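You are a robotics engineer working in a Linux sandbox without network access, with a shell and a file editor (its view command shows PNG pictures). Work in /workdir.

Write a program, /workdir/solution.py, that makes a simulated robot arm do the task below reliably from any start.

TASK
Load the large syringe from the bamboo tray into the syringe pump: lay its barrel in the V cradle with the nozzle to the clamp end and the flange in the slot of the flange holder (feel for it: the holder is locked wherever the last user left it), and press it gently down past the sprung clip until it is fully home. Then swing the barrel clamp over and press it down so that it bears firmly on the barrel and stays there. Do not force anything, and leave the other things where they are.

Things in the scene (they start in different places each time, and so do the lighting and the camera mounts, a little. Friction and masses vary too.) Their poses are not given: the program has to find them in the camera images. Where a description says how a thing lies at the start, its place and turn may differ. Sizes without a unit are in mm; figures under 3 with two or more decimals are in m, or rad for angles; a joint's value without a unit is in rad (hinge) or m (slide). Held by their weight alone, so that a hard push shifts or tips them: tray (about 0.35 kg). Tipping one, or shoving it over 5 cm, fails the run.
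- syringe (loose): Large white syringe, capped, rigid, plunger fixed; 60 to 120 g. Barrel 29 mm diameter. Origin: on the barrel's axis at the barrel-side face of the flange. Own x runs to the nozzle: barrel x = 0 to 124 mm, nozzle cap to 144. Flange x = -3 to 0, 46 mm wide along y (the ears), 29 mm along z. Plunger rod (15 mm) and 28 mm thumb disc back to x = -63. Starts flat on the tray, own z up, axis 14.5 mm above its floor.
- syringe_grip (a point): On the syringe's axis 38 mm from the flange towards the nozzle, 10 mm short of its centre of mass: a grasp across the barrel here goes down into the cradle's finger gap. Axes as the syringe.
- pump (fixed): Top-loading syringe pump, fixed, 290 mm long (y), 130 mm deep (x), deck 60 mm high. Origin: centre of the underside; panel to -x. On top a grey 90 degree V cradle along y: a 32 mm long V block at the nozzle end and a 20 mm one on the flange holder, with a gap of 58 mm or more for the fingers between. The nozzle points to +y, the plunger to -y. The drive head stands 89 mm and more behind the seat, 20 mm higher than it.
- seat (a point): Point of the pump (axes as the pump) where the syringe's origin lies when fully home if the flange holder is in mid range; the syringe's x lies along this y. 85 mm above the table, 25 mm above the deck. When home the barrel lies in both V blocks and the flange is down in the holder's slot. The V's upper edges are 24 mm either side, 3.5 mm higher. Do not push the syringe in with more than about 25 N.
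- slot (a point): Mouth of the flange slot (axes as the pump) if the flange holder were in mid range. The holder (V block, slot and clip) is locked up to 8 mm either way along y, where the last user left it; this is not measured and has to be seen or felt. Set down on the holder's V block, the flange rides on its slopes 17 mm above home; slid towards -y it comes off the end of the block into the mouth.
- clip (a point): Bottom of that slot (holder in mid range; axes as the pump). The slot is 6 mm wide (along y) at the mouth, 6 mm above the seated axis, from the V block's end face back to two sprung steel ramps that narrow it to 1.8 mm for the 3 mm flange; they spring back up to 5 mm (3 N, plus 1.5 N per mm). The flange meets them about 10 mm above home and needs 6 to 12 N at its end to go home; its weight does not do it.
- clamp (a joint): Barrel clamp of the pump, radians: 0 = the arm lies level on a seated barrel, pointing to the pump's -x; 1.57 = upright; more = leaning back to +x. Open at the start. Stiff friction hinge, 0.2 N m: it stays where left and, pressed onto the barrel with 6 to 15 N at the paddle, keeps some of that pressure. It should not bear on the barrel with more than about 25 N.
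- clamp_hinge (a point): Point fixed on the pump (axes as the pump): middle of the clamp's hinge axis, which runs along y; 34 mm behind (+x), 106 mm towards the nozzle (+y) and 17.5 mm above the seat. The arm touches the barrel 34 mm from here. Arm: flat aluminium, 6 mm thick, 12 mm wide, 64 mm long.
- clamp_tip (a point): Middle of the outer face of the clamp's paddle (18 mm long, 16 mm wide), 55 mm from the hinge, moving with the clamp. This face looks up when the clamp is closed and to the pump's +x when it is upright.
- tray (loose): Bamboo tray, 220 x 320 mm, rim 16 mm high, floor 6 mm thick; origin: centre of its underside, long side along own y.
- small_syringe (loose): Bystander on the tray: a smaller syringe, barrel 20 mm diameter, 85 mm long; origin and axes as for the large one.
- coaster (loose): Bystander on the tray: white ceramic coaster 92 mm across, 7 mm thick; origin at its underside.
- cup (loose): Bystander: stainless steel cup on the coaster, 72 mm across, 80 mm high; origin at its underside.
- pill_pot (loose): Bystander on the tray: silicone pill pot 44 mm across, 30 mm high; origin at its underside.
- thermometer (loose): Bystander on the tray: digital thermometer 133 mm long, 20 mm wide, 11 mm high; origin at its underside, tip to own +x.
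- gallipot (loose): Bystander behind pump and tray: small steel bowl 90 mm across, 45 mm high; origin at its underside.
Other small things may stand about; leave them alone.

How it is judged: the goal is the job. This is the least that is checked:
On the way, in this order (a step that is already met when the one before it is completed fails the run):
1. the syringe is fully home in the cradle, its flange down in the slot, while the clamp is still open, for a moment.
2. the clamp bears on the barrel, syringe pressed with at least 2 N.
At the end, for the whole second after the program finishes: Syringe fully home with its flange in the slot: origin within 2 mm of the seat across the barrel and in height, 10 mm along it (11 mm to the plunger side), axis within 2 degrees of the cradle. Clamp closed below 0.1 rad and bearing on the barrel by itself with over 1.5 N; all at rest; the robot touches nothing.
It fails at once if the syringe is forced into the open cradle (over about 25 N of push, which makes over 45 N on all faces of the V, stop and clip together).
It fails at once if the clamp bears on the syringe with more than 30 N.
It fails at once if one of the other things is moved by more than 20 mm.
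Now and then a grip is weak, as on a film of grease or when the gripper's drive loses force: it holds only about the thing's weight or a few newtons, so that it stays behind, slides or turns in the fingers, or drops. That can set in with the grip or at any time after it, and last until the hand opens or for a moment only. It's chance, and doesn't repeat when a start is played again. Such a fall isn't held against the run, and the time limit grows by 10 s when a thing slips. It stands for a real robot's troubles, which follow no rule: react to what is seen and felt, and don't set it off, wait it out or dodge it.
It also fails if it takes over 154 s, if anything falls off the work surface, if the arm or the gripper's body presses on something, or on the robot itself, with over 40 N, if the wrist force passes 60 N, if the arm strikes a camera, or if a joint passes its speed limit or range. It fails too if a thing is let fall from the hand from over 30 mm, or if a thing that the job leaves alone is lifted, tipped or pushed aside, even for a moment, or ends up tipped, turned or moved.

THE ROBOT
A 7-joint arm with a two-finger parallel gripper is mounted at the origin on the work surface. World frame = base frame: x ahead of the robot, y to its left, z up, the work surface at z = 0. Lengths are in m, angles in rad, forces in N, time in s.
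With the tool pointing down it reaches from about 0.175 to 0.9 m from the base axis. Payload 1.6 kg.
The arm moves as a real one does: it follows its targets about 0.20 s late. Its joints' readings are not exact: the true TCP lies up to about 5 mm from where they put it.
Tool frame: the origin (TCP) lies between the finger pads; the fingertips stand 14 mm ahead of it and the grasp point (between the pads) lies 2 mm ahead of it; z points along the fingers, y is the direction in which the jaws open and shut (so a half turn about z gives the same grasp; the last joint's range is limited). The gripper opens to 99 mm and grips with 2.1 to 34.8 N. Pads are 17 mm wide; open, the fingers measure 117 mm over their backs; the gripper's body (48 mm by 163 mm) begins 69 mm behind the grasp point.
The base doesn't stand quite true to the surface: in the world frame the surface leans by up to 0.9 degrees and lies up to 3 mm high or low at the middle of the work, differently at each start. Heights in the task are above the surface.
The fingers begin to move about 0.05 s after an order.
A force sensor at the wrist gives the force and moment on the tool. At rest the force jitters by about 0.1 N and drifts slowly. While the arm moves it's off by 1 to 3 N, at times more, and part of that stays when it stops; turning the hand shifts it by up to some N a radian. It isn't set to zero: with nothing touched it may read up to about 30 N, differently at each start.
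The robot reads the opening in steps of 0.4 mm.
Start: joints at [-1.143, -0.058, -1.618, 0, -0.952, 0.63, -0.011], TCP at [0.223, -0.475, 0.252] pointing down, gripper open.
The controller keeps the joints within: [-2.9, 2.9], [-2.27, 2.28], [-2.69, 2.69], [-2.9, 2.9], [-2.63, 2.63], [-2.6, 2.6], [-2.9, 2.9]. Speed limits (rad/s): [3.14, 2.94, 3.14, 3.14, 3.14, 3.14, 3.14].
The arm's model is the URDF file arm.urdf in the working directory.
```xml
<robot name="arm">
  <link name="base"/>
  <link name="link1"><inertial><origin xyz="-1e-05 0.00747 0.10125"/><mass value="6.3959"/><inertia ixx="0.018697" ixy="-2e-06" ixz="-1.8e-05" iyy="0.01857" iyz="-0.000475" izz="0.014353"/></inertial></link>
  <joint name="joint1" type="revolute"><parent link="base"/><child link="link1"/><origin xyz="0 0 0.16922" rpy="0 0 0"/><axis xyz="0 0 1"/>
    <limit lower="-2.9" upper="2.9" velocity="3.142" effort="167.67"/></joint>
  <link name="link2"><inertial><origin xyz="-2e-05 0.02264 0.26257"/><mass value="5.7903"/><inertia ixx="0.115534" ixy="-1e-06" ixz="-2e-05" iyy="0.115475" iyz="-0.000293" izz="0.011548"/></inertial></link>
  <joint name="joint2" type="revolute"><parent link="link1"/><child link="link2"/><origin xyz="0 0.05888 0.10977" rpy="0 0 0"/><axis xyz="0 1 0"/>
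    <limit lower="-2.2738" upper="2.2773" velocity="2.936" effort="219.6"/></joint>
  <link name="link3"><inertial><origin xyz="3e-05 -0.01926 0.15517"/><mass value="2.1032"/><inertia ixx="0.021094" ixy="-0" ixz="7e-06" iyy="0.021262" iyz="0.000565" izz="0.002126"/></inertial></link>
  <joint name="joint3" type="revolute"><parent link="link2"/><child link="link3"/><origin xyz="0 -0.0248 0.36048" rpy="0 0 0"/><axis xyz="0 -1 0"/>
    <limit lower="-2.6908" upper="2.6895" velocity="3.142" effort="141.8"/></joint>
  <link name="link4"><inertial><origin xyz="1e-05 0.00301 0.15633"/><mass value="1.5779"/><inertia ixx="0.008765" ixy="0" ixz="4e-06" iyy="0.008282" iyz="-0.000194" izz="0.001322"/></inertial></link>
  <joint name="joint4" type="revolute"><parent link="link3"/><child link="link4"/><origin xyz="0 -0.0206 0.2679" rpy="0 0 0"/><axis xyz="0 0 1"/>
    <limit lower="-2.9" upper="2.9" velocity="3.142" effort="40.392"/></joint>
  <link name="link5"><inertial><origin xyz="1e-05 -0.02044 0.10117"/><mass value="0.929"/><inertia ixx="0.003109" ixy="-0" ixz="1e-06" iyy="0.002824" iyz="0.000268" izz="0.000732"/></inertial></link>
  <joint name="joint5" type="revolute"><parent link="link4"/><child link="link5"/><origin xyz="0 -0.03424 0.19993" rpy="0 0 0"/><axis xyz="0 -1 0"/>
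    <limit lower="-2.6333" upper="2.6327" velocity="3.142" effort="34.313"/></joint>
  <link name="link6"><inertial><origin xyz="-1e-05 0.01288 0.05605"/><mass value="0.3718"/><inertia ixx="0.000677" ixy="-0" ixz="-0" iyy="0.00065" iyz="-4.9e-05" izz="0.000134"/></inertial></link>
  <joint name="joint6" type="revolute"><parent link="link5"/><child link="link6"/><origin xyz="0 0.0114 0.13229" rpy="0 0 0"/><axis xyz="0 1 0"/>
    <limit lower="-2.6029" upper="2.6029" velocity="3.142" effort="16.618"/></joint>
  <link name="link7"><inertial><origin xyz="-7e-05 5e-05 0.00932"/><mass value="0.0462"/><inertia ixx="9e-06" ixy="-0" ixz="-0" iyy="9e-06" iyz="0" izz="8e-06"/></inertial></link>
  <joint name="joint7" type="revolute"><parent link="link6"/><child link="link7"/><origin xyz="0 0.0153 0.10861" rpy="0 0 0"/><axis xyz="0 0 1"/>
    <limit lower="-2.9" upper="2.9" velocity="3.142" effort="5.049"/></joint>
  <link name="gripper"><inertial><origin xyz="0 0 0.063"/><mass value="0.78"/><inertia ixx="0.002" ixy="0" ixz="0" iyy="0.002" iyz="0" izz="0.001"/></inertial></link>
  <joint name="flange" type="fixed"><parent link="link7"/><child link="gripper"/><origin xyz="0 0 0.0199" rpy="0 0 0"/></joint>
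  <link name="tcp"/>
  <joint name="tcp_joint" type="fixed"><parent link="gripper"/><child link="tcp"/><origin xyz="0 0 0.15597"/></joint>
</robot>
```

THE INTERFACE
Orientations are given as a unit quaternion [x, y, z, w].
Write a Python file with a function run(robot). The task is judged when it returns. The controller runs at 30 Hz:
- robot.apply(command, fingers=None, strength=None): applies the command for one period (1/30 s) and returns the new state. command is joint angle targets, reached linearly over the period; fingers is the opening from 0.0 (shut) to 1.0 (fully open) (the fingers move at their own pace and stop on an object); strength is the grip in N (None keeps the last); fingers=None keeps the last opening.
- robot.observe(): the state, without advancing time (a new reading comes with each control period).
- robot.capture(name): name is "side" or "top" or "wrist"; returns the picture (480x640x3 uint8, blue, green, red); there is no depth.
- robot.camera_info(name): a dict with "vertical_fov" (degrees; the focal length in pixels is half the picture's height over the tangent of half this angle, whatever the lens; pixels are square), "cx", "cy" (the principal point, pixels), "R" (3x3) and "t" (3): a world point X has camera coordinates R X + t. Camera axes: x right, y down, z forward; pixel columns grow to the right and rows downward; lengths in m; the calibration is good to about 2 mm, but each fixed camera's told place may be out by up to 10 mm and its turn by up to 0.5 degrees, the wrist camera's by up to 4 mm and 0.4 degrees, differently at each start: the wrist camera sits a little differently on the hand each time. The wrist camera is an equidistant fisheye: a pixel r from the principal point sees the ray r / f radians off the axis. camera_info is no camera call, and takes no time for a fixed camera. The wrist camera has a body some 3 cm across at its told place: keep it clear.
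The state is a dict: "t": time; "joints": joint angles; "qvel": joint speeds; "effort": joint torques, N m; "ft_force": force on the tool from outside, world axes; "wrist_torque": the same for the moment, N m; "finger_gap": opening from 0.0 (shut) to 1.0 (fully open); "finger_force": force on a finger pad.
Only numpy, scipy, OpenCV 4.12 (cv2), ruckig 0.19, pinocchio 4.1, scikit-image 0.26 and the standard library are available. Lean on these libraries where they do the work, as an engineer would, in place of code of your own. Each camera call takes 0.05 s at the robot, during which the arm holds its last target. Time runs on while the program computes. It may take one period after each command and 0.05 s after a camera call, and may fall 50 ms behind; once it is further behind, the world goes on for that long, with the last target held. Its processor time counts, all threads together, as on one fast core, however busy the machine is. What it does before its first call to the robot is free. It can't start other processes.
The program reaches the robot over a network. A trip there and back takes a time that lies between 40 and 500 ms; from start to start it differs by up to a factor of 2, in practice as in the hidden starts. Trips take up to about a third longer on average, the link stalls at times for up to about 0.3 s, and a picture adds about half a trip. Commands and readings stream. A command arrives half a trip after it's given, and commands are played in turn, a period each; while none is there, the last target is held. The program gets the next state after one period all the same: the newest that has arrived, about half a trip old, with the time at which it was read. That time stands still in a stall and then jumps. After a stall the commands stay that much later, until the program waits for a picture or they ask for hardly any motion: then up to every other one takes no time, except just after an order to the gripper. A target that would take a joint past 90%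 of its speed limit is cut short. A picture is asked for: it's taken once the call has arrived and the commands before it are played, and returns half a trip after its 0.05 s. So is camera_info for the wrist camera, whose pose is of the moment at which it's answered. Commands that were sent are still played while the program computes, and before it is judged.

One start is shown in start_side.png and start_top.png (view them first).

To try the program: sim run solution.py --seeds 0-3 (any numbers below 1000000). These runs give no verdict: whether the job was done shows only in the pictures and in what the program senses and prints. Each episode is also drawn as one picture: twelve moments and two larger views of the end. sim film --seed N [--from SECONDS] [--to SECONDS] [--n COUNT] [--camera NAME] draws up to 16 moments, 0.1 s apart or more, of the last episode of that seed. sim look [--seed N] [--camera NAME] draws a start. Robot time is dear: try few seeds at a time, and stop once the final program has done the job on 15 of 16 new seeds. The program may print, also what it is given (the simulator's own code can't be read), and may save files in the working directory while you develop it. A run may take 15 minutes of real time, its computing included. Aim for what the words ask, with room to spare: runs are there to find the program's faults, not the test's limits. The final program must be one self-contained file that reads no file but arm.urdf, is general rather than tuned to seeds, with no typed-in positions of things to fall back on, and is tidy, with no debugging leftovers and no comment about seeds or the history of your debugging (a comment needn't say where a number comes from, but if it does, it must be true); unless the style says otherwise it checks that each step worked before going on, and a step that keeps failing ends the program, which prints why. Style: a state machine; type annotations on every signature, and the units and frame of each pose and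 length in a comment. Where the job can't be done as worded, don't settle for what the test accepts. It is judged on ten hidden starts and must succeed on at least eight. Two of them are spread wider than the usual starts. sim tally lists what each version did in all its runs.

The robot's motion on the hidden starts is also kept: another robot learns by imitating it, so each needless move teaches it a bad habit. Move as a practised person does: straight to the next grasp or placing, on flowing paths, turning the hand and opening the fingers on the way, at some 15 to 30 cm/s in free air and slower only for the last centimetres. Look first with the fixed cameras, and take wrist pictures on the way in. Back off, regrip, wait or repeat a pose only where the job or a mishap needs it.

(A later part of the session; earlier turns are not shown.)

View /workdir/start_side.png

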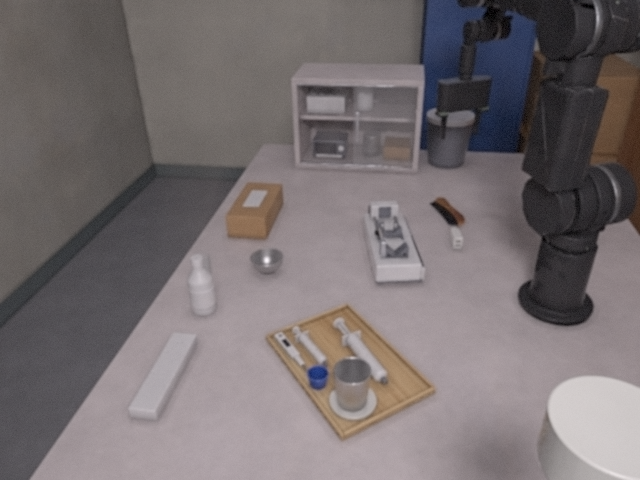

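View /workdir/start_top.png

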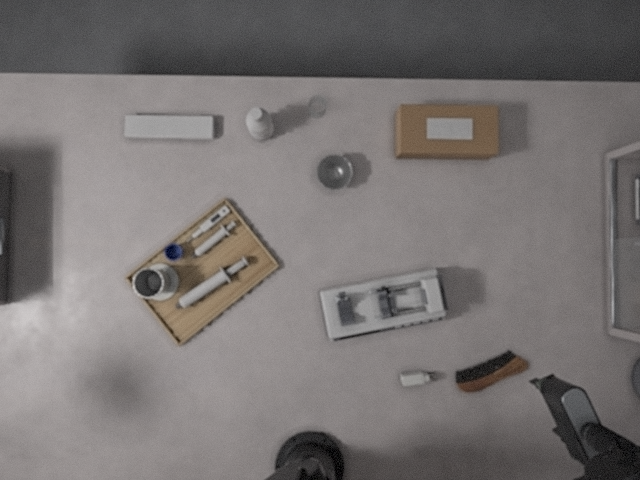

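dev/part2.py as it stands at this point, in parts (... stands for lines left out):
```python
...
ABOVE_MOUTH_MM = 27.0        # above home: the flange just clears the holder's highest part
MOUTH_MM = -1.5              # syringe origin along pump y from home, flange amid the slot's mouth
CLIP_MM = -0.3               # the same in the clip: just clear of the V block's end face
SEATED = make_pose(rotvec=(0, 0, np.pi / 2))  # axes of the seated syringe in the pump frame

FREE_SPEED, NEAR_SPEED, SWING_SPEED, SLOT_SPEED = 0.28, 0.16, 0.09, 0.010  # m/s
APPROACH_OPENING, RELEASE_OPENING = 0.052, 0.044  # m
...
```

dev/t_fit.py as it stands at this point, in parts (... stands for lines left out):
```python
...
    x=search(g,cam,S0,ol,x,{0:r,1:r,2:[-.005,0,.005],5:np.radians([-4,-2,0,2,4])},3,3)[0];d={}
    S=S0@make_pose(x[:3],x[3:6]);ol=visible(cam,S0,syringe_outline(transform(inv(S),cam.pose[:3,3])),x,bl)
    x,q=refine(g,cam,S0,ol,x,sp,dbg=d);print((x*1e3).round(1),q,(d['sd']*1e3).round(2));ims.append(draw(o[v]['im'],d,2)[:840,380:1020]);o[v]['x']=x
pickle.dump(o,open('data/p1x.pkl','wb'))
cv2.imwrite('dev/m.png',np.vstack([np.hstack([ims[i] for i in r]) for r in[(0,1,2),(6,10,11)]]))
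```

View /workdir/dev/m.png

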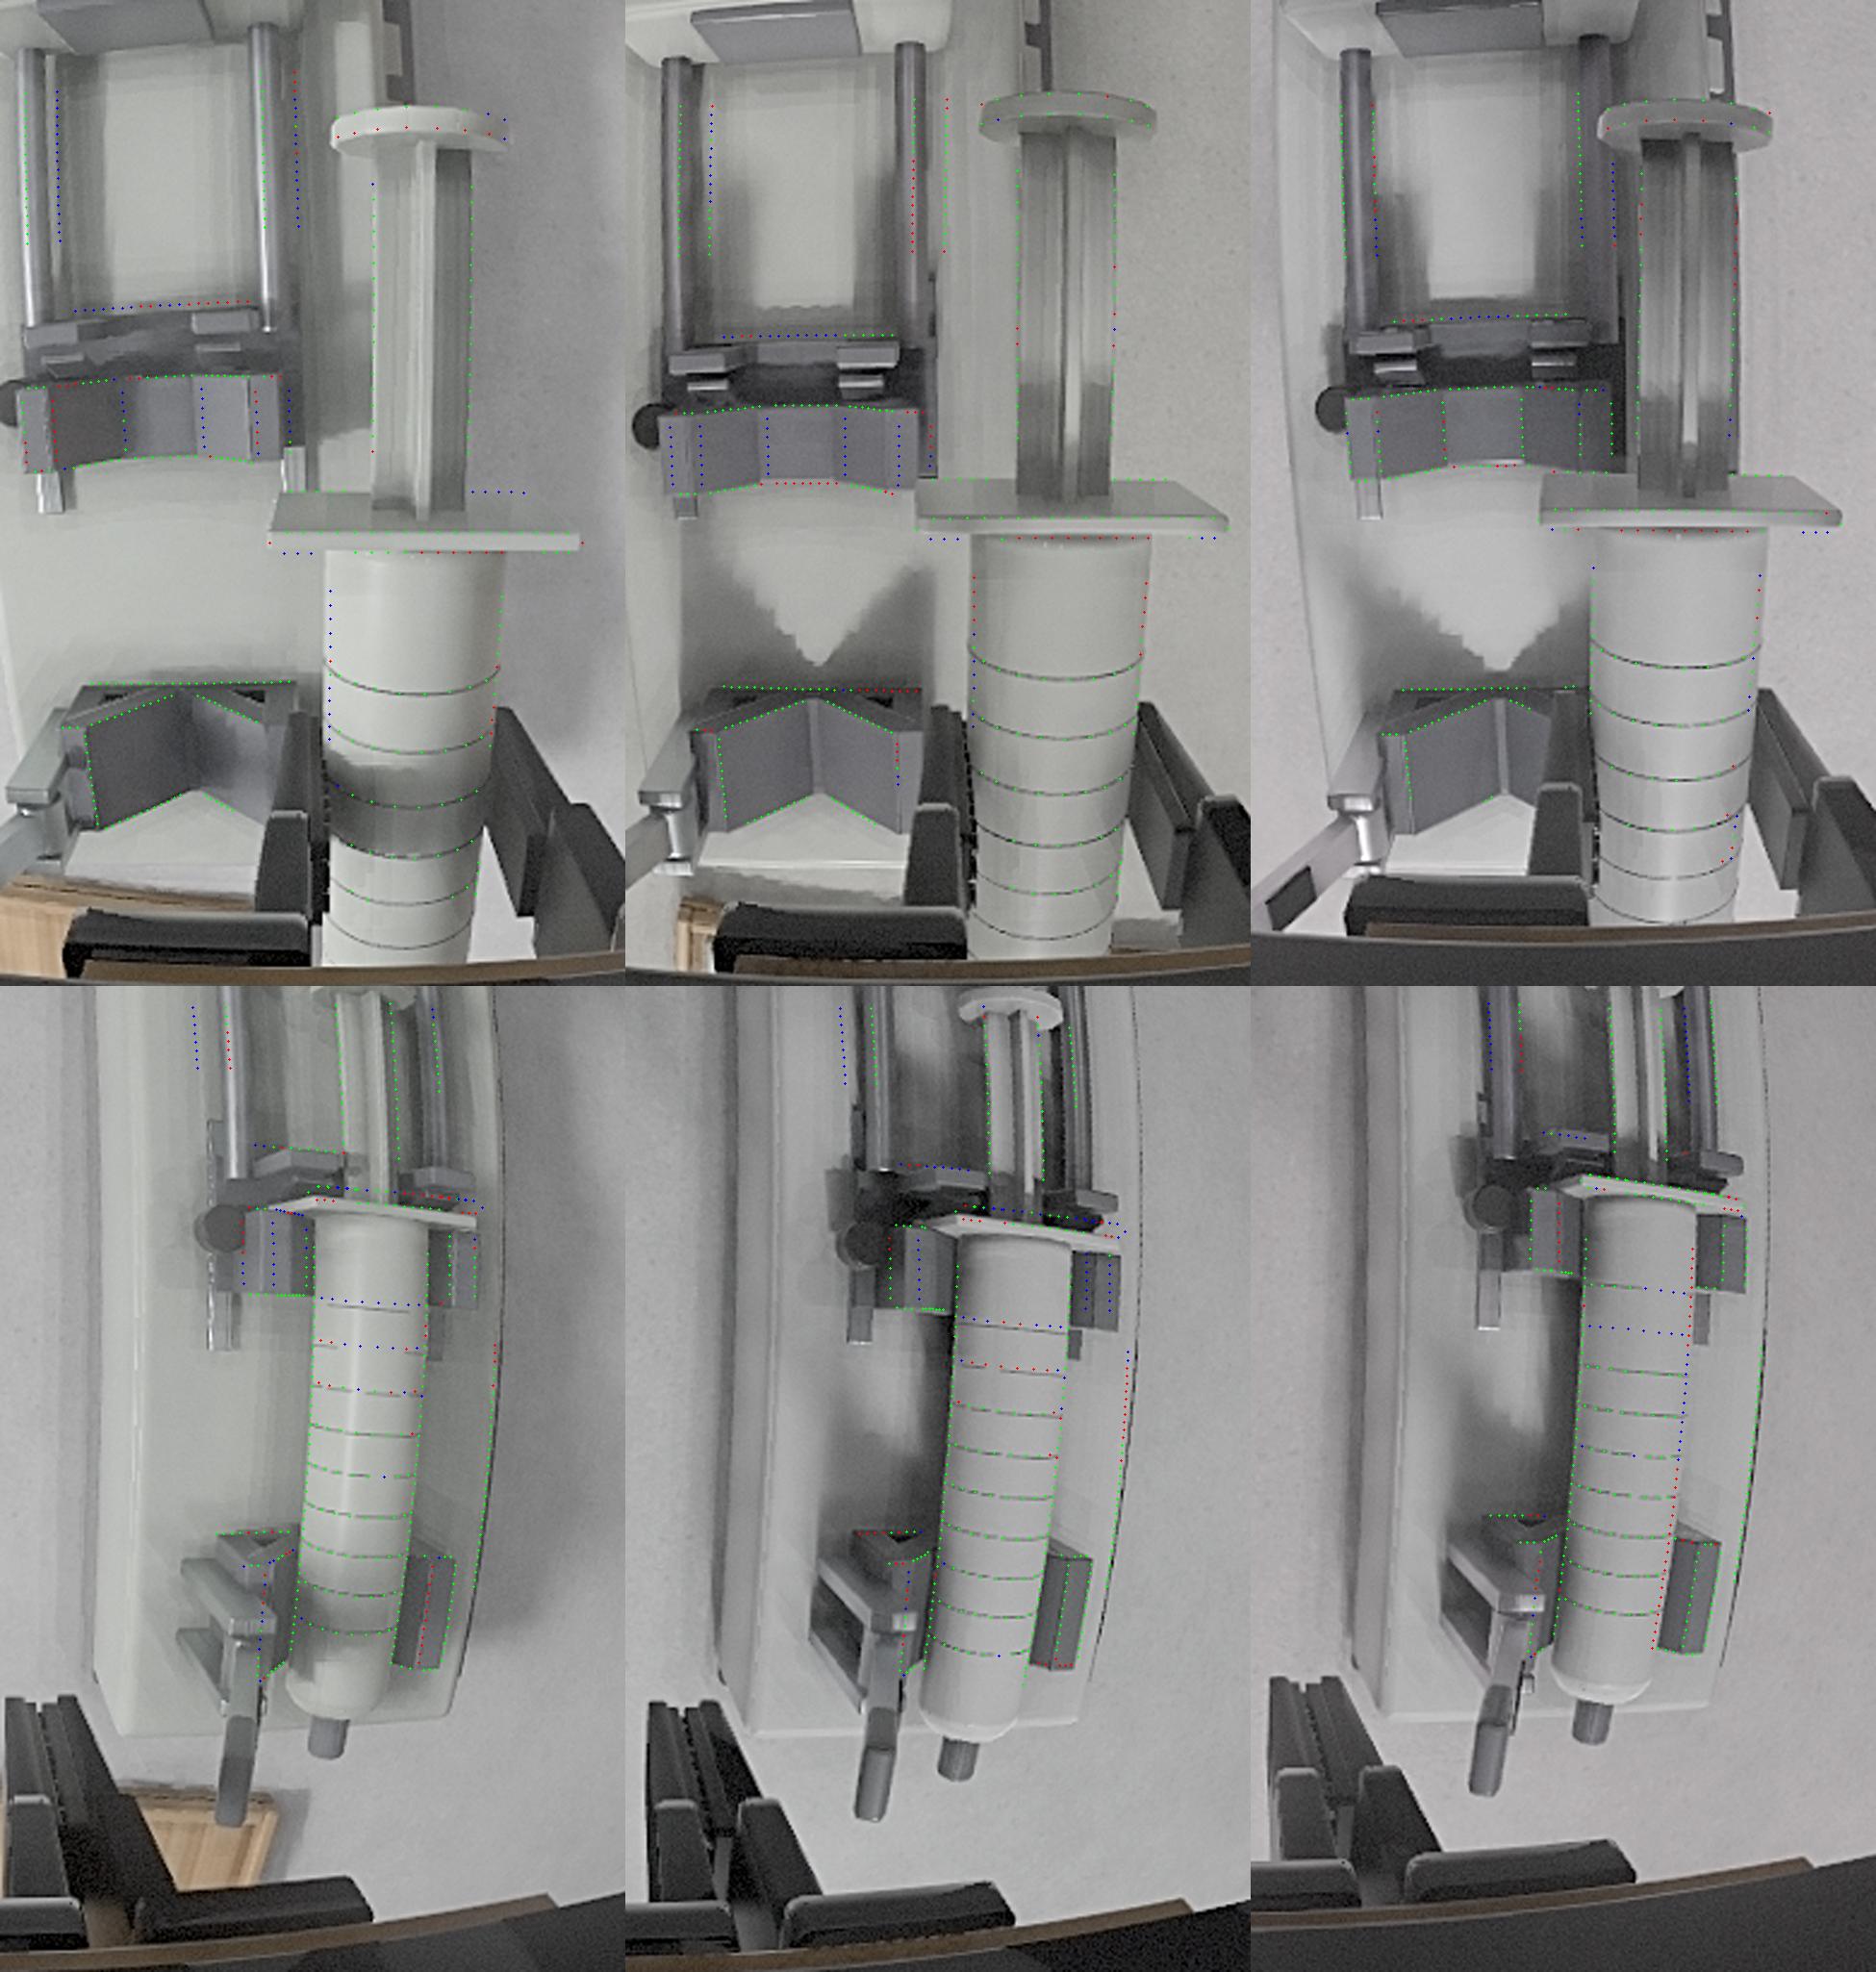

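```bash
cd /workdir; python - <<'E'
s=open('dev/part1.py').read()
a=s.index('# ---------------------------------------------------------------------------- edge fitting')
s=s[:a].replace("Edge = tuple[int, bool, Any]                           # kind, moves with the holder, corners (mm)\n","")+'''# ---------------------------------------------------------------------------- edge fitting

# Kinds of edge. Seen from the camera, a STEP is lighter to the left of the way it is drawn,
# EITHER may be lighter on either side, and a LINE is a thin dark line.
STEP, EITHER, LINE = range(3)
# A fit's unknowns: shift (m) and turn (rad) in the thing's own frame, and a part's travel (m).
X, Y, Z, RX, RY, RZ, TRAVEL = range(7)


@dataclass(frozen=True)
class Outline:
    points: Array  # samples on a thing's edges, own frame, m
    along: Array   # unit direction of the edge at each sample, own frame
    kind: Array
    motion: Array  # how far each sample moves per unit of travel, own frame

    @staticmethod
    def of(kind: int, spacing_mm: float, *lines: Any, motion: Any = (0, 0, 0)) -> Outline:
        """Samples along polylines whose corners are given in mm, own frame."""
        starts = np.vstack([np.asarray(line, float)[:-1] for line in lines])
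        steps = np.vstack([np.diff(line, axis=0) for line in lines])
        lengths = norm(steps, axis=1, keepdims=True)
        counts = np.maximum(1, (lengths[:, 0] / spacing_mm).astype(int))
        shares = np.concatenate([np.arange(1, count + 1) / (count + 1) for count in counts])
        starts, steps, lengths = (np.repeat(a, counts, axis=0) for a in (starts, steps, lengths))
        return Outline((starts + shares[:, None] * steps) * MM, steps / lengths,
                       np.full(len(shares), kind), np.tile(motion, (len(shares), 1)))

    def __add__(self, other: Outline) -> Outline:
        return Outline(*map(np.concatenate, zip(vars(self).values(), vars(other).values())))

    def where(self, keep: Any) -> Outline:
        return Outline(*(values[keep] for values in vars(self).values()))

    def placed(self, pose: Array, change: Array) -> Array:
        """The samples in the world (m) once `change` is applied to the world pose."""
        return transform(changed(pose, change), self.points + change[TRAVEL] * self.motion)


@dataclass(frozen=True)
class Fit:
    pose: Array     # world pose of the thing, m
    travel: float   # of its moving part, m
    quality: float  # share of the visible outline that lies on edges in the picture


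def changed(pose: Array, change: Array) -> Array:
    return pose @ make_pose(change[:RX], change[RX:TRAVEL])


def hidden(points: Array, camera: Camera, blockers: Sequence[Blocker]) -> Array:
    """Which world points (m) lie outside the picture or behind one of the blockers."""
    pixels = camera.project(points)
    unseen = np.any((pixels < 4) | (pixels > [636, 476]), axis=1)
    for pose, boxes in blockers:
        eye = camera.eye_mm(pose)
        rays = transform(inv(pose), points) / MM - eye + 1e-9
        for box in np.reshape(boxes, (-1, 3, 2)):
            crossings = (box.T[:, None, :] - eye) / rays
            enter, leave = crossings.min(axis=0).max(axis=1), crossings.max(axis=0).min(axis=1)
            unseen |= (enter < leave) & (enter < 1) & (leave > 0)
    return unseen


def linearise(camera: Camera, pose: Array, outline: Outline,
              change: Array) -> tuple[Array, Array, Array]:
    """The samples' pixels, their left normals, and the pixels' derivatives by the unknowns."""
    points = outline.placed(pose, change)
    pixels = camera.project(points)
    ahead = camera.project(points + 1e-4 * outline.along @ changed(pose, change)[:3, :3].T) - pixels
    normals = np.c_[ahead[:, 1], -ahead[:, 0]] / norm(ahead, axis=1, keepdims=True)
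    slopes = np.dstack([(camera.project(outline.placed(pose, change + nudge)) - pixels) / 1e-5
                        for nudge in 1e-5 * np.eye(7)])
    return pixels, normals, slopes


def gradient_field(image: Array, blur: float) -> Array:
    """Direction of the picture's gradient, fading to zero where there is hardly any."""
    smooth = cv2.GaussianBlur(image, (0, 0), blur)
    gx, gy = (cv2.Sobel(smooth, -1, *order, scale=blur / 8) for order in ((1, 0), (0, 1)))
    size = np.sqrt(gx * gx + gy * gy + 25)
    return cv2.merge([gx / size, gy / size])


def search_outline(field: Array, camera: Camera, pose: Array, outline: Outline, change: Array,
                   grid: dict[int, Array], count: int) -> list[Array]:
    """The `count` best distinct changes among all that the grid's values add to `change`."""
    outline = outline.where(outline.kind != LINE)
    outline = outline.where(slice(None, None, max(1, len(outline.kind) // 80)))
    pixels, normals, slopes = (a.astype(np.float32)
                               for a in linearise(camera, pose, outline, change))
    values = np.stack(np.meshgrid(*grid.values()), axis=-1).reshape(-1, len(grid))
    steps = np.zeros((len(values), 7), np.float32)
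    steps[:, list(grid)] = values
    scores = []
    for batch in np.array_split(steps, len(steps) // 2000 + 1):
        seen = sample(field, pixels + (batch @ slopes.reshape(-1, 7).T).reshape(len(batch), -1, 2))
        match = seen[..., 0] * normals[:, 0] + seen[..., 1] * normals[:, 1]
        agree = np.where(outline.kind == EITHER, 0.7 * match, np.abs(match))
        scores.append((match * agree).mean(axis=1))
    score, best = np.concatenate(scores), []
    for _ in range(count):
        best.append(change + steps[score.argmax()])
        moves = (steps - steps[score.argmax()]) @ slopes[::12].reshape(-1, 7).T
        score[np.abs(moves).max(axis=1) < 8] = -1
    return best


def nearest_edges(image: Array, pixels: Array, normals: Array, kind: Array,
                  reach: float) -> tuple[Array, Array]:
    """Offset along each normal (pixels) to a fitting edge within reach, and its strength 0..1."""
    offsets = span(reach + 2, 0.5)
    across = pixels[:, None] + offsets[:, None] * normals[:, None]
    tangents = np.c_[-normals[:, 1], normals[:, 0]][:, None]
    profile = np.mean([sample(image, across + k * tangents) for k in (-1.5, 0, 1.5)], axis=0)
    step = profile[:, 5:-1] - profile[:, 1:-5]
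    line = (profile[:, 6:] + profile[:, :-6]) / 2 - profile[:, 3:-3]
    response = np.choose(kind[:, None], [step, np.abs(step), line])
    before, here, after = response[:, :-2], response[:, 1:-1], response[:, 2:]
    offsets = offsets[4:-4]
    merit = np.where((here >= before) & (here > after), here, 0)
    merit = merit * np.exp(-0.5 * (offsets / reach) ** 2)
    best = np.arange(len(pixels)), merit.argmax(axis=1)
    curvature = np.minimum(before[best] - 2 * here[best] + after[best], -1e-6)
    fraction = np.clip((before[best] - after[best]) / curvature, -1, 1) / 4
    return offsets[best[1]] + fraction, np.clip((merit[best] - 3) / 6, 0, 1)


def refine_outline(image: Array, camera: Camera, pose: Array, outline: Outline, change: Array,
                   spread: Array, reaches: Sequence[float]) -> tuple[Array, float]:
    """Robust least squares onto edges within each reach (pixels) in turn; also the quality.

    `spread` is the deviation that the unknowns are expected to have.
    """
    for reach in reaches:
        pixels, normals, slopes = linearise(camera, pose, outline, change)
        slopes = np.einsum("nc,ncp->np", normals, slopes)
        offsets, strength = nearest_edges(image, pixels, normals, outline.kind, reach)
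        update = np.zeros(7)
        for scale in (reach, reach / 2, reach / 3):
            weights = strength / (1 + ((offsets - slopes @ update) / scale) ** 2) ** 2
            update = np.linalg.solve((slopes.T * weights) @ slopes + np.diag(spread ** -2.0),
                                     (slopes.T * weights) @ offsets - change / spread ** 2)
        change = change + update
    on_edge, moving = strength * (np.abs(offsets - slopes @ update) < 1), outline.motion.any(axis=1)
    return change, float(np.mean([on_edge[part].mean() for part in (moving, ~moving) if part.any()]))


def fit_shape(image: Array, camera: Camera, guess: Array, shape: Callable[[Array], Outline],
              blockers: Sequence[Blocker], grid: dict[int, Array], spread: Sequence[float],
              tries: int = 3) -> Fit:
    """Fit a shape, whose outline depends on the eye's place (own frame, mm), near a world pose.

    The best few points of the grid are refined, searched round more finely and refined again.
    """
    def visible(change: Array) -> Outline:
        outline = shape(camera.eye_mm(changed(guess, change)))
        return outline.where(~hidden(outline.placed(guess, change), camera, blockers))

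    best, outline, prior = Fit(guess, 0.0, 0.0), visible(np.zeros(7)), np.array(spread)
    if len(outline.kind) < 30:
        return best
    sharp, fine_field = cv2.GaussianBlur(image, (0, 0), 0.6), gradient_field(image, 1.0)
    fine_grid = {unknown: np.linspace(-1, 1, 5) * min(values[1] - values[0], 2 * prior[unknown])
                 for unknown, values in grid.items()}
    for change in search_outline(gradient_field(image, 2.5), camera, guess, outline, np.zeros(7),
                                 grid, tries):
        outline = visible(change)
        if len(outline.kind) < 30:
            continue
        change, _ = refine_outline(sharp, camera, guess, outline, change, prior, (6, 4))
        change, = search_outline(fine_field, camera, guess, outline, change, fine_grid, 1)
        change, quality = refine_outline(sharp, camera, guess, outline, change, prior, (4, 3, 2))
        if quality > best.quality:
            best = Fit(changed(guess, change), float(change[TRAVEL]), quality)
    return best


# ---------------------------------------------------------------------------- shapes (mm)

SYRINGE_BOXES: list[Box] = [(0, 126, -15.5, 15.5, -8, 8), (0, 126, -9, 9, -15, 15),
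                            (124, 146, -6, 6, -6, 6), (-4, 1, -24, 24, -15.5, 15.5),
                            (-62, 0, -8.5, 8.5, -6, 6), (-64, -58, -15, 15, -14, 14)]


def hand_boxes(gap: float) -> list[Box]:
    """Boxes round the gripper's body and fingers in the tool frame, at an opening in m."""
    boxes: list[Box] = [(-26, 26, -85, 85, -140, -66)]
    for side in (-1, 1):
        for half_width, depth, top, bottom in ((9, 11, -28, 16), (14, 13, -66, -24),
                                               (20, 42, -66, -48)):
            low, high = sorted((side * (gap / MM / 2 - 1.5), side * (gap / MM / 2 + depth)))
            boxes.append((-half_width, half_width, low, high, top, bottom))
    return boxes


def open_fingers_outline(eye_mm: Array) -> Outline:
    """Silhouette of the fully open fingers in the tool frame, as the wrist camera sees it."""
    return Outline.of(
        STEP, 0.8,
        [(-7.5, 56.5, 16.5), (-7.5, 53.2, 16.7)], [(-7.5, 58.2, -17.8), (-7.5, 56.9, 13.2)],
        [(-12, 58.4, -26.5), (-12, 56, -26.2)], [(-12, 60, -44), (-12, 58.7, -28.5)],
        [(7.5, -50.8, -26), (7.5, -50.5, 14)], [(6.9, -50.1, 14), (-7, -50.2, 14)],
        [(-7.5, -54.8, 17.2), (-7.5, -57.4, 17)], [(-7.5, -56.5, 6.9), (-7.5, -59.2, -18.4)],
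        [(-12, -55, -26.5), (-12, -59.8, -26.4)], [(-12, -60.1, -27.1), (-12, -60.5, -35)])


PD=dict(W=31.6,rodx=30.3,rodz=-17.1,rodr=4.1,flatz=-10.6,fw=9.9,platey=-93.,platez=16.2,pw=17.,pf=-89.,pb=-15.,scrx=-61.9,scrz=-30.7,nbz=-25.,hl=20.,hw=31.5,top=24.,nl=118.,
        posty=-10.,postz=9.5,pin=13.,pout=25.5,kx=36.,ky=4.,kz=-9.7,kr=5.8)
def pump_outline(eye_mm: Array, D=None) -> Outline:
    """The pump's clearest edges in the pump frame; the flange holder travels along y."""
    g=type('D',(),D or PD);W=g.W;f=g.fw;T=g.top
    def holder_end(y: float) -> list:
        return [(-g.hw,y,3.5),(-24,y,3.5),(-f,y,g.flatz),(f,y,g.flatz),(24,y,3.5),(g.hw,y,3.5)]
    rods = []
    for x in (-g.rodx, g.rodx):
        sight = np.array([eye_mm[2] - g.rodz, 0, x - eye_mm[0]])
        rods += [np.array([(x, -35, g.rodz), (x, -88, g.rodz)]) + side * g.rodr * sight / norm(sight) for side in (-1, 1)]
    angles = np.linspace(1.3, -1.3, 7)
    return (Outline.of(STEP, 1.97, [(31,86,g.nbz),(-31,86,g.nbz)],[(-W,g.nl,3.5),(-24,g.nl,3.5),(-2,g.nl,-18.5)],[(2,g.nl,-18.5),(24,g.nl,3.5)],[(-W,86,3.5),(-W,118,3.5)],
               [(g.pw,g.pf,g.platez),(g.pw,g.pf,g.pb)][::-1],[(g.pw,g.platey,g.platez),(-g.pw,g.platey,g.platez)],[(-g.pw,g.platey,g.platez),(-g.pw,g.platey,g.pb)],[(-g.pw,g.pf,g.pb),(g.pw,g.pf,g.pb)])
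        + Outline.of(STEP, 4.97, [(g.scrx,110,g.scrz),(g.scrx,30,g.scrz)])
        + Outline.of(EITHER, 1.97, [(-W,86,3.5),(-24,86,3.5),(-2,86,-18.5)],[(2,86,-18.5),(24,86,3.5),(W,86,3.5),(W,86,-24)],[(T,86,3.5),(T,118,3.5)],[(-T,86,3.5),(-T,118,3.5)])
        + Outline.of(EITHER, 4.97, *rods)
        + Outline.of(STEP, 1.97, holder_end(0), holder_end(g.hl), [(g.hw,20,3.5),(g.hw,9,3.5)], np.c_[g.kx+g.kr*np.cos(angles),g.ky+g.kr*np.sin(angles),0*angles+g.kz], motion=(0,1,0))
        + Outline.of(EITHER, 1.97, *[[(x,1,z),(x,20,z)] for x,z in((-g.hw,3.5),(-T,3.5),(-f,g.flatz),(f,g.flatz),(T,3.5))],
               *[[(s*g.pin,g.posty-4.5,g.postz),(s*g.pin,g.posty,g.postz),(s*g.pout,g.posty,g.postz),(s*g.pout,g.posty-4.5,g.postz)] for s in(-1,1)], motion=(0,1,0)))


def ring(x: float, radius: float, middle: float, half_angle: float) -> Array:
    """Corners (mm) of an arc round the syringe's axis; angles run from its z towards its y."""
    angles = middle + np.linspace(-half_angle, half_angle, 9)
    return np.c_[np.full(9, x), radius * np.sin(angles), radius * np.cos(angles)]


SD=dict(r=14.1,ring0=22.3,pitch=10.1,disc=-63.,discf=-59.5,discr=14.,rodw=7.45,fw=22.8,fh=14.5,fb=-3.,rr=14.3,ff=-.3)
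def syringe_outline(eye_mm: Array, D=None) -> Outline:
    """The syringe's edges and scale rings in its own frame."""
    g=type('D',(),D or SD);e=eye_mm;a=np.arctan2(e[1],e[2]);h=np.arccos(g.r/np.hypot(e[1],e[2]))
    w,z,b,f=g.fw,g.fh,g.fb,g.ff
    low = b if e[0] < b else f
    return (Outline.of(EITHER, 2.97, *[[(x,g.r*np.sin(a+s*h),g.r*np.cos(a+s*h)) for x in(8,118)] for s in(-1,1)], *[[(-10,s*g.rodw,.75),(-56,s*g.rodw,.75)] for s in(-1,1)])
        + Outline.of(EITHER, 1.47, [(f,w,z),(b,w,z),(b,-w,z),(f,-w,z),(f,w,z)], *[[(low,s*w,z),(low,s*w,-z),(low,s*16,-z)] for s in(-1,1)][:2], ring(g.disc,g.discr,a,1.2), ring(g.discf,g.discr,a,1.2))
        + Outline.of(LINE, 2.97, *[ring(g.ring0+g.pitch*k,g.rr,a,1.0) for k in range(9)]))


def loaded_outline(eye_mm: Array, slide_mm: float, PD=None, SD=None) -> Outline:
    """The pump with the syringe at home, in the pump frame, the holder `slide_mm` along y.

    The part that travels is the syringe: its flange rises while its nozzle stays in the V.
    """
    home = shift_mm(y=slide_mm) @ SEATED
    pump = pump_outline(eye_mm, PD)
    pump = replace(pump, points=pump.points + slide_mm * MM * pump.motion, motion=0 * pump.motion)
    eye = Camera(shift_mm(*eye_mm), 1.0, np.zeros(2), False)
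    pump = pump.where(~behind(pump.points, eye_mm * MM, [(home, SYRINGE_BOXES)]))
    syringe = syringe_outline(transform(inv(home), eye_mm * MM) / MM, SD)
    syringe = syringe.where(syringe.points[:, 2] > -3 * MM)
    points, pivot = transform(home, syringe.points), np.array([0, 118, -10]) * MM
    lift = np.cross([-1 / (pivot[1] - slide_mm * MM), 0, 0], points - pivot)
    return pump + Outline(points, syringe.along @ home[:3, :3].T, syringe.kind, lift)


def clamp_outline(eye_mm: Array) -> Outline:
    """Top of the closed clamp's arm and paddle, in the pump's axes about the hinge."""
    return Outline.of(EITHER, 1.5, [(-20, 6, 3), (-44, 6, 3)], [(-20, -6, 3), (-44, -6, 3)],
                      [(-46, 8, 5), (-64, 8, 5), (-64, -8, 5), (-46, -8, 5), (-46, 8, 5)])


'''
s=s.replace('''    eye = Camera(shift_mm(*eye_mm), 1.0, np.zeros(2), False)\n''','')
a=s.index('def hidden');b=s.index('def linearise')
s=s[:a]+'''def behind(points: Array, eye: Array, blockers: Sequence[Blocker]) -> Array:
    """Which points a blocker hides from the eye; all in m and in the same frame."""
    unseen = np.zeros(len(points), bool)
    for pose, boxes in blockers:
        origin = transform(inv(pose), eye) / MM
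        rays = transform(inv(pose), points) / MM - origin + 1e-9
        for box in np.reshape(boxes, (-1, 3, 2)):
            crossings = (box.T[:, None, :] - origin) / rays
            enter, leave = crossings.min(axis=0).max(axis=1), crossings.max(axis=0).min(axis=1)
            unseen |= (enter < leave) & (enter < 1) & (leave > 0)
    return unseen


def hidden(points: Array, camera: Camera, blockers: Sequence[Blocker]) -> Array:
    """Which world points (m) lie outside the picture or behind one of the blockers."""
    pixels = camera.project(points)
    outside = np.any((pixels < 4) | (pixels > [636, 476]), axis=1)
    return outside | behind(points, camera.pose[:3, 3], blockers)


'''+s[b:]
s=s.replace("SYRINGE_BOXES: list[Box] =","SEATED = make_pose(rotvec=(0, 0, np.pi / 2))  # axes of the seated syringe in the pump frame\nSYRINGE_BOXES: list[Box] =")
open('dev/part1.py','w').write(s)
s=open('dev/part2.py').read()
s=s.replace("SEATED = make_pose(rotvec=(0, 0, np.pi / 2))  # axes of the seated syringe in the pump frame\n","").replace("SLIDE","TRAVEL").replace("fit.slide","fit.travel")
open('dev/part2.py','w').write(s)
E
sed -i 's/r.slide/r.travel/' dev/harness.py; cat dev/part1.py dev/part2.py > dev/sol.py
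cat > dev/cal.py <<'E'
import sys,time;sys.path.insert(0,'dev')
from ov import *;from c import fk
np.set_printoptions(precision=2,suppress=True,linewidth=170)
PSP=np.array((0.02, 0.02, 0.006, 0.01, 0.01, 0.1, 0.01))
def views(seeds):
    V=[]
    for s in seeds:
        d=load(s);seen=set();slide=0
        for f in d['fits']:
            key=(f['pic'],f['shape'])
            if key in seen or f['state']=='survey':continue
            seen.add(key);im=d['pics'][f['pic']][1];cam=Camera(**f['cam'])
            g=whiteness(im,.3) if f['state']=='reach' else grey(im)
            grid={(6 if k==6 else k):v for k,v in f['grid'].items()}
            v=dict(seed=s,state=f['state'],im=im,g=g,cam=cam,bl=f['bl'],shape=f['shape'],guess=f['guess'],grid=grid,spread=f['spread'],pic=f['pic'])
            if f['state'] in('aim','reach'):
                if f['shape']=='pump_outline':v['bl']=[(f['bl'][0][0],hand_boxes(.0283)),(f['bl'][1][0],SYRINGE_BOXES)]
                V.append(v)
    return V
def joint(V,free,iters=6):
    D={**sol.PD,**sol.SD,'foc':0.};D0=dict(D)
    for it in range(iters):
        nv=len(V);A=np.zeros((7*nv+len(free),)*2);b=np.zeros(len(A))
        for k,v in enumerate(V):
            P,x,sp=v['guess'],v['x'],np.array(v['spread']);cm=lambda D:replace(v['cam'],focal=v['cam'].focal*(1+D['foc']/100));cam=cm(D)
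            eye=cam.eye_mm(changed(P,x));bd=lambda D:(loaded_outline(eye,v['slide'],D,D) if v['shape']=='loaded' else getattr(sol,v['shape'])(eye,D))
            full=bd(D);keep=~hidden(full.placed(P,x),cam,v['bl']);o=full.where(keep);reach=4 if it<3 else 2.5
            px,n,J=linearise(cam,P,o,x);J=np.einsum('nc,ncp->np',n,J);off,st=nearest_edges(cv2.GaussianBlur(v['g'],(0,0),.6),px,n,o.kind,reach)
            JD=np.array([((cm({**D,f:D[f]+1e-5}).project(bd({**D,f:D[f]+1e-5}).where(keep).placed(P,x))-px)*n).sum(1)/1e-5 for f in free]).T
            w=st/(1+(off/(reach/2))**2)**2;F=np.c_[J,JD];idx=np.r_[7*k:7*k+7,7*nv:len(A)]
            A[np.ix_(idx,idx)]+=F.T@(w[:,None]*F);b[idx]+=F.T@(w*off);A[7*k:7*k+7,7*k:7*k+7]+=np.diag(sp**-2.);b[7*k:7*k+7]-=x/sp**2
            v['q']=np.mean(st*(abs(off)<1))
        for j,f in enumerate(free):A[7*nv+j,7*nv+j]+=1;b[7*nv+j]-=(D[f]-D0[f])
        dx=np.linalg.solve(A,b)
        for k,v in enumerate(V):v['x']=v['x']+dx[7*k:7*k+7]
        for j,f in enumerate(free):D[f]+=dx[7*nv+j]
    print('dict('+','.join('%s=%.2f'%kv for kv in D.items())+')');return D
def init(V):
    for v in V:
        t=time.process_time();sh=(lambda e:loaded_outline(e,v['slide'])) if v['shape']=='loaded' else getattr(sol,v['shape'])
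        f=fit_shape(v['g'],v['cam'],v['guess'],sh,v['bl'],v['grid'],v['spread'],4);d=inv(v['guess'])@f.pose
        v['x']=np.r_[d[:3,3],pin.log3(d[:3,:3]),f.travel];v['q']=f.quality;v['t']=time.process_time()-t
def table(V):
    for v in V:print(v['seed'],v['state'],v['shape'][:7],v['x'][:3]*1e3,np.degrees(v['x'][3:6]),'%.1f q %.2f t %.2f'%(v['x'][6]*1e3,v['q'],v['t']))
def survey_views():
    o=pickle.load(open('data/p1x.pkl','rb'));V=[];P0=make_pose((.416,.263,.085),(0,0,np.radians(-13.5)))@shift_mm(-11,0,3)
    for k in (4,5,6,7,8,9,10,11,12):
        v=o[k];V.append(dict(seed=0,state='s%d'%k,im=v['im'],g=grey(v['im']),cam=Camera.from_info(v['info'],True),bl=[(fk(v['s']['joints']),hand_boxes(v['s']['finger_gap']*.099))],shape='pump_outline',guess=P0,spread=PSP*[1,1,1,1+(k>7),1+(k>7),1,1],
            grid={X:span(12*MM,2*MM),Y:span(12*MM,2*MM),Z:span(6*MM,6*MM),RZ:np.radians(span(4,2)),6:span(8*MM,2*MM)}))
    return V
def sheet(V,cols=4):
    ims=[overlay(v['im'],v['cam'],[((lambda e:loaded_outline(e,v['slide'])) if v['shape']=='loaded' else getattr(sol,v['shape']),changed(v['guess'],v['x']),v['x'][6],v['bl'])],s=2.2,crop=(lambda c:(c-110,0,c+110,410))(int(np.clip(v['cam'].project(changed(v['guess'],v['x'])[:3,3])[0],110,530)))) for v in V]
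    while len(ims)%cols:ims.append(ims[0]*0)
    cv2.imwrite('dev/m.png',np.vstack([np.hstack(ims[i:i+cols]) for i in range(0,len(ims),cols)]))
if __name__=='__main__':
    V=views([1,2,3,4])+survey_views();init(V);table(V)
    D=joint(V,[k for k in {**sol.PD,**sol.SD,'foc':0} if k not in('disc','fh','nl','pf','fb','nbz')],10);sol.PD.update(D);sol.SD.update(D);table(V)
    sheet([v for v in V if v['state']=='aim'][:8])
E
python dev/cal.py
```

View /workdir/dev/m.png

```text
1 reach syringe [-12.53  -5.2   -0.94] [ 0.02 -0.14  0.51] 0.0 q 0.81 t 0.21
1 aim syringe [-0.44  0.36  2.21] [0.45 0.14 0.21] 0.0 q 0.78 t 0.16
1 aim pump_ou [ 3.4   1.48 -3.64] [0.48 0.43 2.27] -2.2 q 0.82 t 0.48
2 reach syringe [-0.18  9.57 -5.78] [ 0.05 -0.28 -0.05] 0.0 q 0.86 t 0.21
2 aim syringe [-0.35  0.59  0.57] [ 0.09 -0.39 -0.27] 0.0 q 0.82 t 0.16
2 aim pump_ou [-4.37  1.08 -4.19] [-0.14 -0.17 -0.02] 3.5 q 0.86 t 0.44
3 reach syringe [ 4.38  3.49 -5.32] [-0.12 -0.24 -0.31] 0.0 q 0.87 t 0.19
3 aim syringe [-0.97  0.19  0.82] [ 0.04 -0.04  0.03] 0.0 q 0.80 t 0.13
3 aim pump_ou [ 3.15  7.3  -8.15] [ 0.04 -0.43  0.66] 1.5 q 0.81 t 0.38
4 reach syringe [  0.86 -11.25   3.61] [-0.05  0.57  0.49] 0.0 q 0.89 t 0.19
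4 aim syringe [-0.32  0.15  0.86] [0.23 0.06 0.14] 0.0 q 0.81 t 0.14
4 aim pump_ou [-13.04   6.94  -1.67] [-0.47  0.4   1.58] -2.4 q 0.80 t 0.43
0 s4 pump_ou [-1.15 -0.52 -1.75] [ 0.21  0.12 -0.2 ] 5.5 q 0.82 t 0.39
0 s5 pump_ou [-1.37 -1.02  0.22] [ 0.09 -0.06 -0.35] 5.6 q 0.73 t 0.43
0 s6 pump_ou [-0.6  -0.23 -0.47] [ 0.35 -0.09 -0.3 ] 5.4 q 0.84 t 0.45
0 s7 pump_ou [-1.79 -2.16 -1.53] [ 0.14  0.02 -0.31] 5.7 q 0.70 t 0.39
0 s8 pump_ou [-0.52 -2.61  0.1 ] [ 0.18 -0.11 -0.4 ] 5.5 q 0.80 t 0.46
0 s9 pump_ou [ 3.88 -6.55 -3.91] [ 0.03 -1.57  0.8 ] 5.4 q 0.82 t 0.45
0 s10 pump_ou [ 0.81  9.62 -0.69] [-0.15 -1.05  1.83] 5.3 q 0.82 t 0.42
0 s11 pump_ou [-5.81  0.55  5.73] [ 1.12  1.36 -2.16] 5.6 q 0.86 t 0.37
0 s12 pump_ou [ 2.47 -3.14 -1.08] [ 0.04  0.06 -0.67] 5.3 q 0.80 t 0.42
dict(W=31.42,rodx=30.33,rodz=-16.65,rodr=4.02,flatz=-9.52,fw=22.76,platey=-92.26,platez=18.22,pw=18.02,pf=-89.00,pb=-18.97,scrx=-61.80,scrz=-31.50,nbz=-25.00,hl=19.90,hw=31.41,top=23.97,nl=118.00,posty=-10.25,postz=8.50,pin=13.23,pout=26.35,kx=36.35,ky=3.78,kz=-8.89,kr=6.27,r=14.36,ring0=21.88,pitch=10.05,disc=-63.00,discf=-59.25,discr=13.41,rodw=7.42,fh=14.50,fb=-3.00,rr=14.40,ff=-0.62,foc=-0.95)
1 reach syringe [-13.16  -5.22   2.72] [ 0.08 -0.08  0.56] 0.0 q 0.87 t 0.21
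1 aim syringe [-0.9   0.12  4.4 ] [0.19 0.04 0.01] 0.0 q 0.79 t 0.16
1 aim pump_ou [3.03 0.1  0.34] [0.39 0.86 2.24] -1.6 q 0.81 t 0.48
2 reach syringe [-0.73  9.41 -2.69] [-0.07 -0.4  -0.12] 0.0 q 0.82 t 0.21
2 aim syringe [-0.83  0.51  2.84] [-0.06 -0.22 -0.15] 0.0 q 0.90 t 0.16
2 aim pump_ou [-4.59 -0.61 -0.48] [ 0.11 -0.01  0.05] 4.5 q 0.79 t 0.44
3 reach syringe [ 3.84  3.37 -2.29] [-0.03 -0.32 -0.36] 0.0 q 0.81 t 0.19
3 aim syringe [-1.43  0.12  3.12] [-0.24  0.17  0.16] 0.0 q 0.90 t 0.13
3 aim pump_ou [ 2.79  5.81 -4.33] [ 0.07 -0.83  0.65] 2.4 q 0.77 t 0.38
4 reach syringe [  0.38 -11.29   6.5 ] [-0.22  0.44  0.48] 0.0 q 0.87 t 0.19
4 aim syringe [-0.81  0.09  3.19] [0.26 0.22 0.07] 0.0 q 0.90 t 0.14
4 aim pump_ou [-13.32   5.49   2.07] [-0.43  0.31  1.5 ] -1.5 q 0.77 t 0.43
0 s4 pump_ou [-1.09 -1.48  1.1 ] [ 0.31  0.53 -0.13] 5.7 q 0.77 t 0.39
0 s5 pump_ou [-1.1  -1.59  2.12] [ 0.19  0.71 -0.2 ] 5.5 q 0.70 t 0.43
0 s6 pump_ou [-0.35 -1.25  3.09] [ 0.19  0.35 -0.12] 5.5 q 0.79 t 0.45
0 s7 pump_ou [-1.96 -2.77  0.08] [-0.07  0.6  -0.14] 5.0 q 0.61 t 0.39
0 s8 pump_ou [-0.91 -3.44  2.68] [ 0.28 -0.12 -0.43] 5.8 q 0.86 t 0.46
0 s9 pump_ou [ 3.11 -7.41 -1.61] [ 0.27 -1.51  0.85] 5.6 q 0.72 t 0.45
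0 s10 pump_ou [-0.39  8.71  2.28] [-0.3  -1.07  1.76] 5.7 q 0.78 t 0.42
0 s11 pump_ou [-6.23 -0.12  8.49] [ 1.    1.57 -2.18] 5.7 q 0.86 t 0.37
0 s12 pump_ou [ 1.75 -4.03  1.53] [ 0.25  0.02 -0.83] 5.7 q 0.80 t 0.42
```

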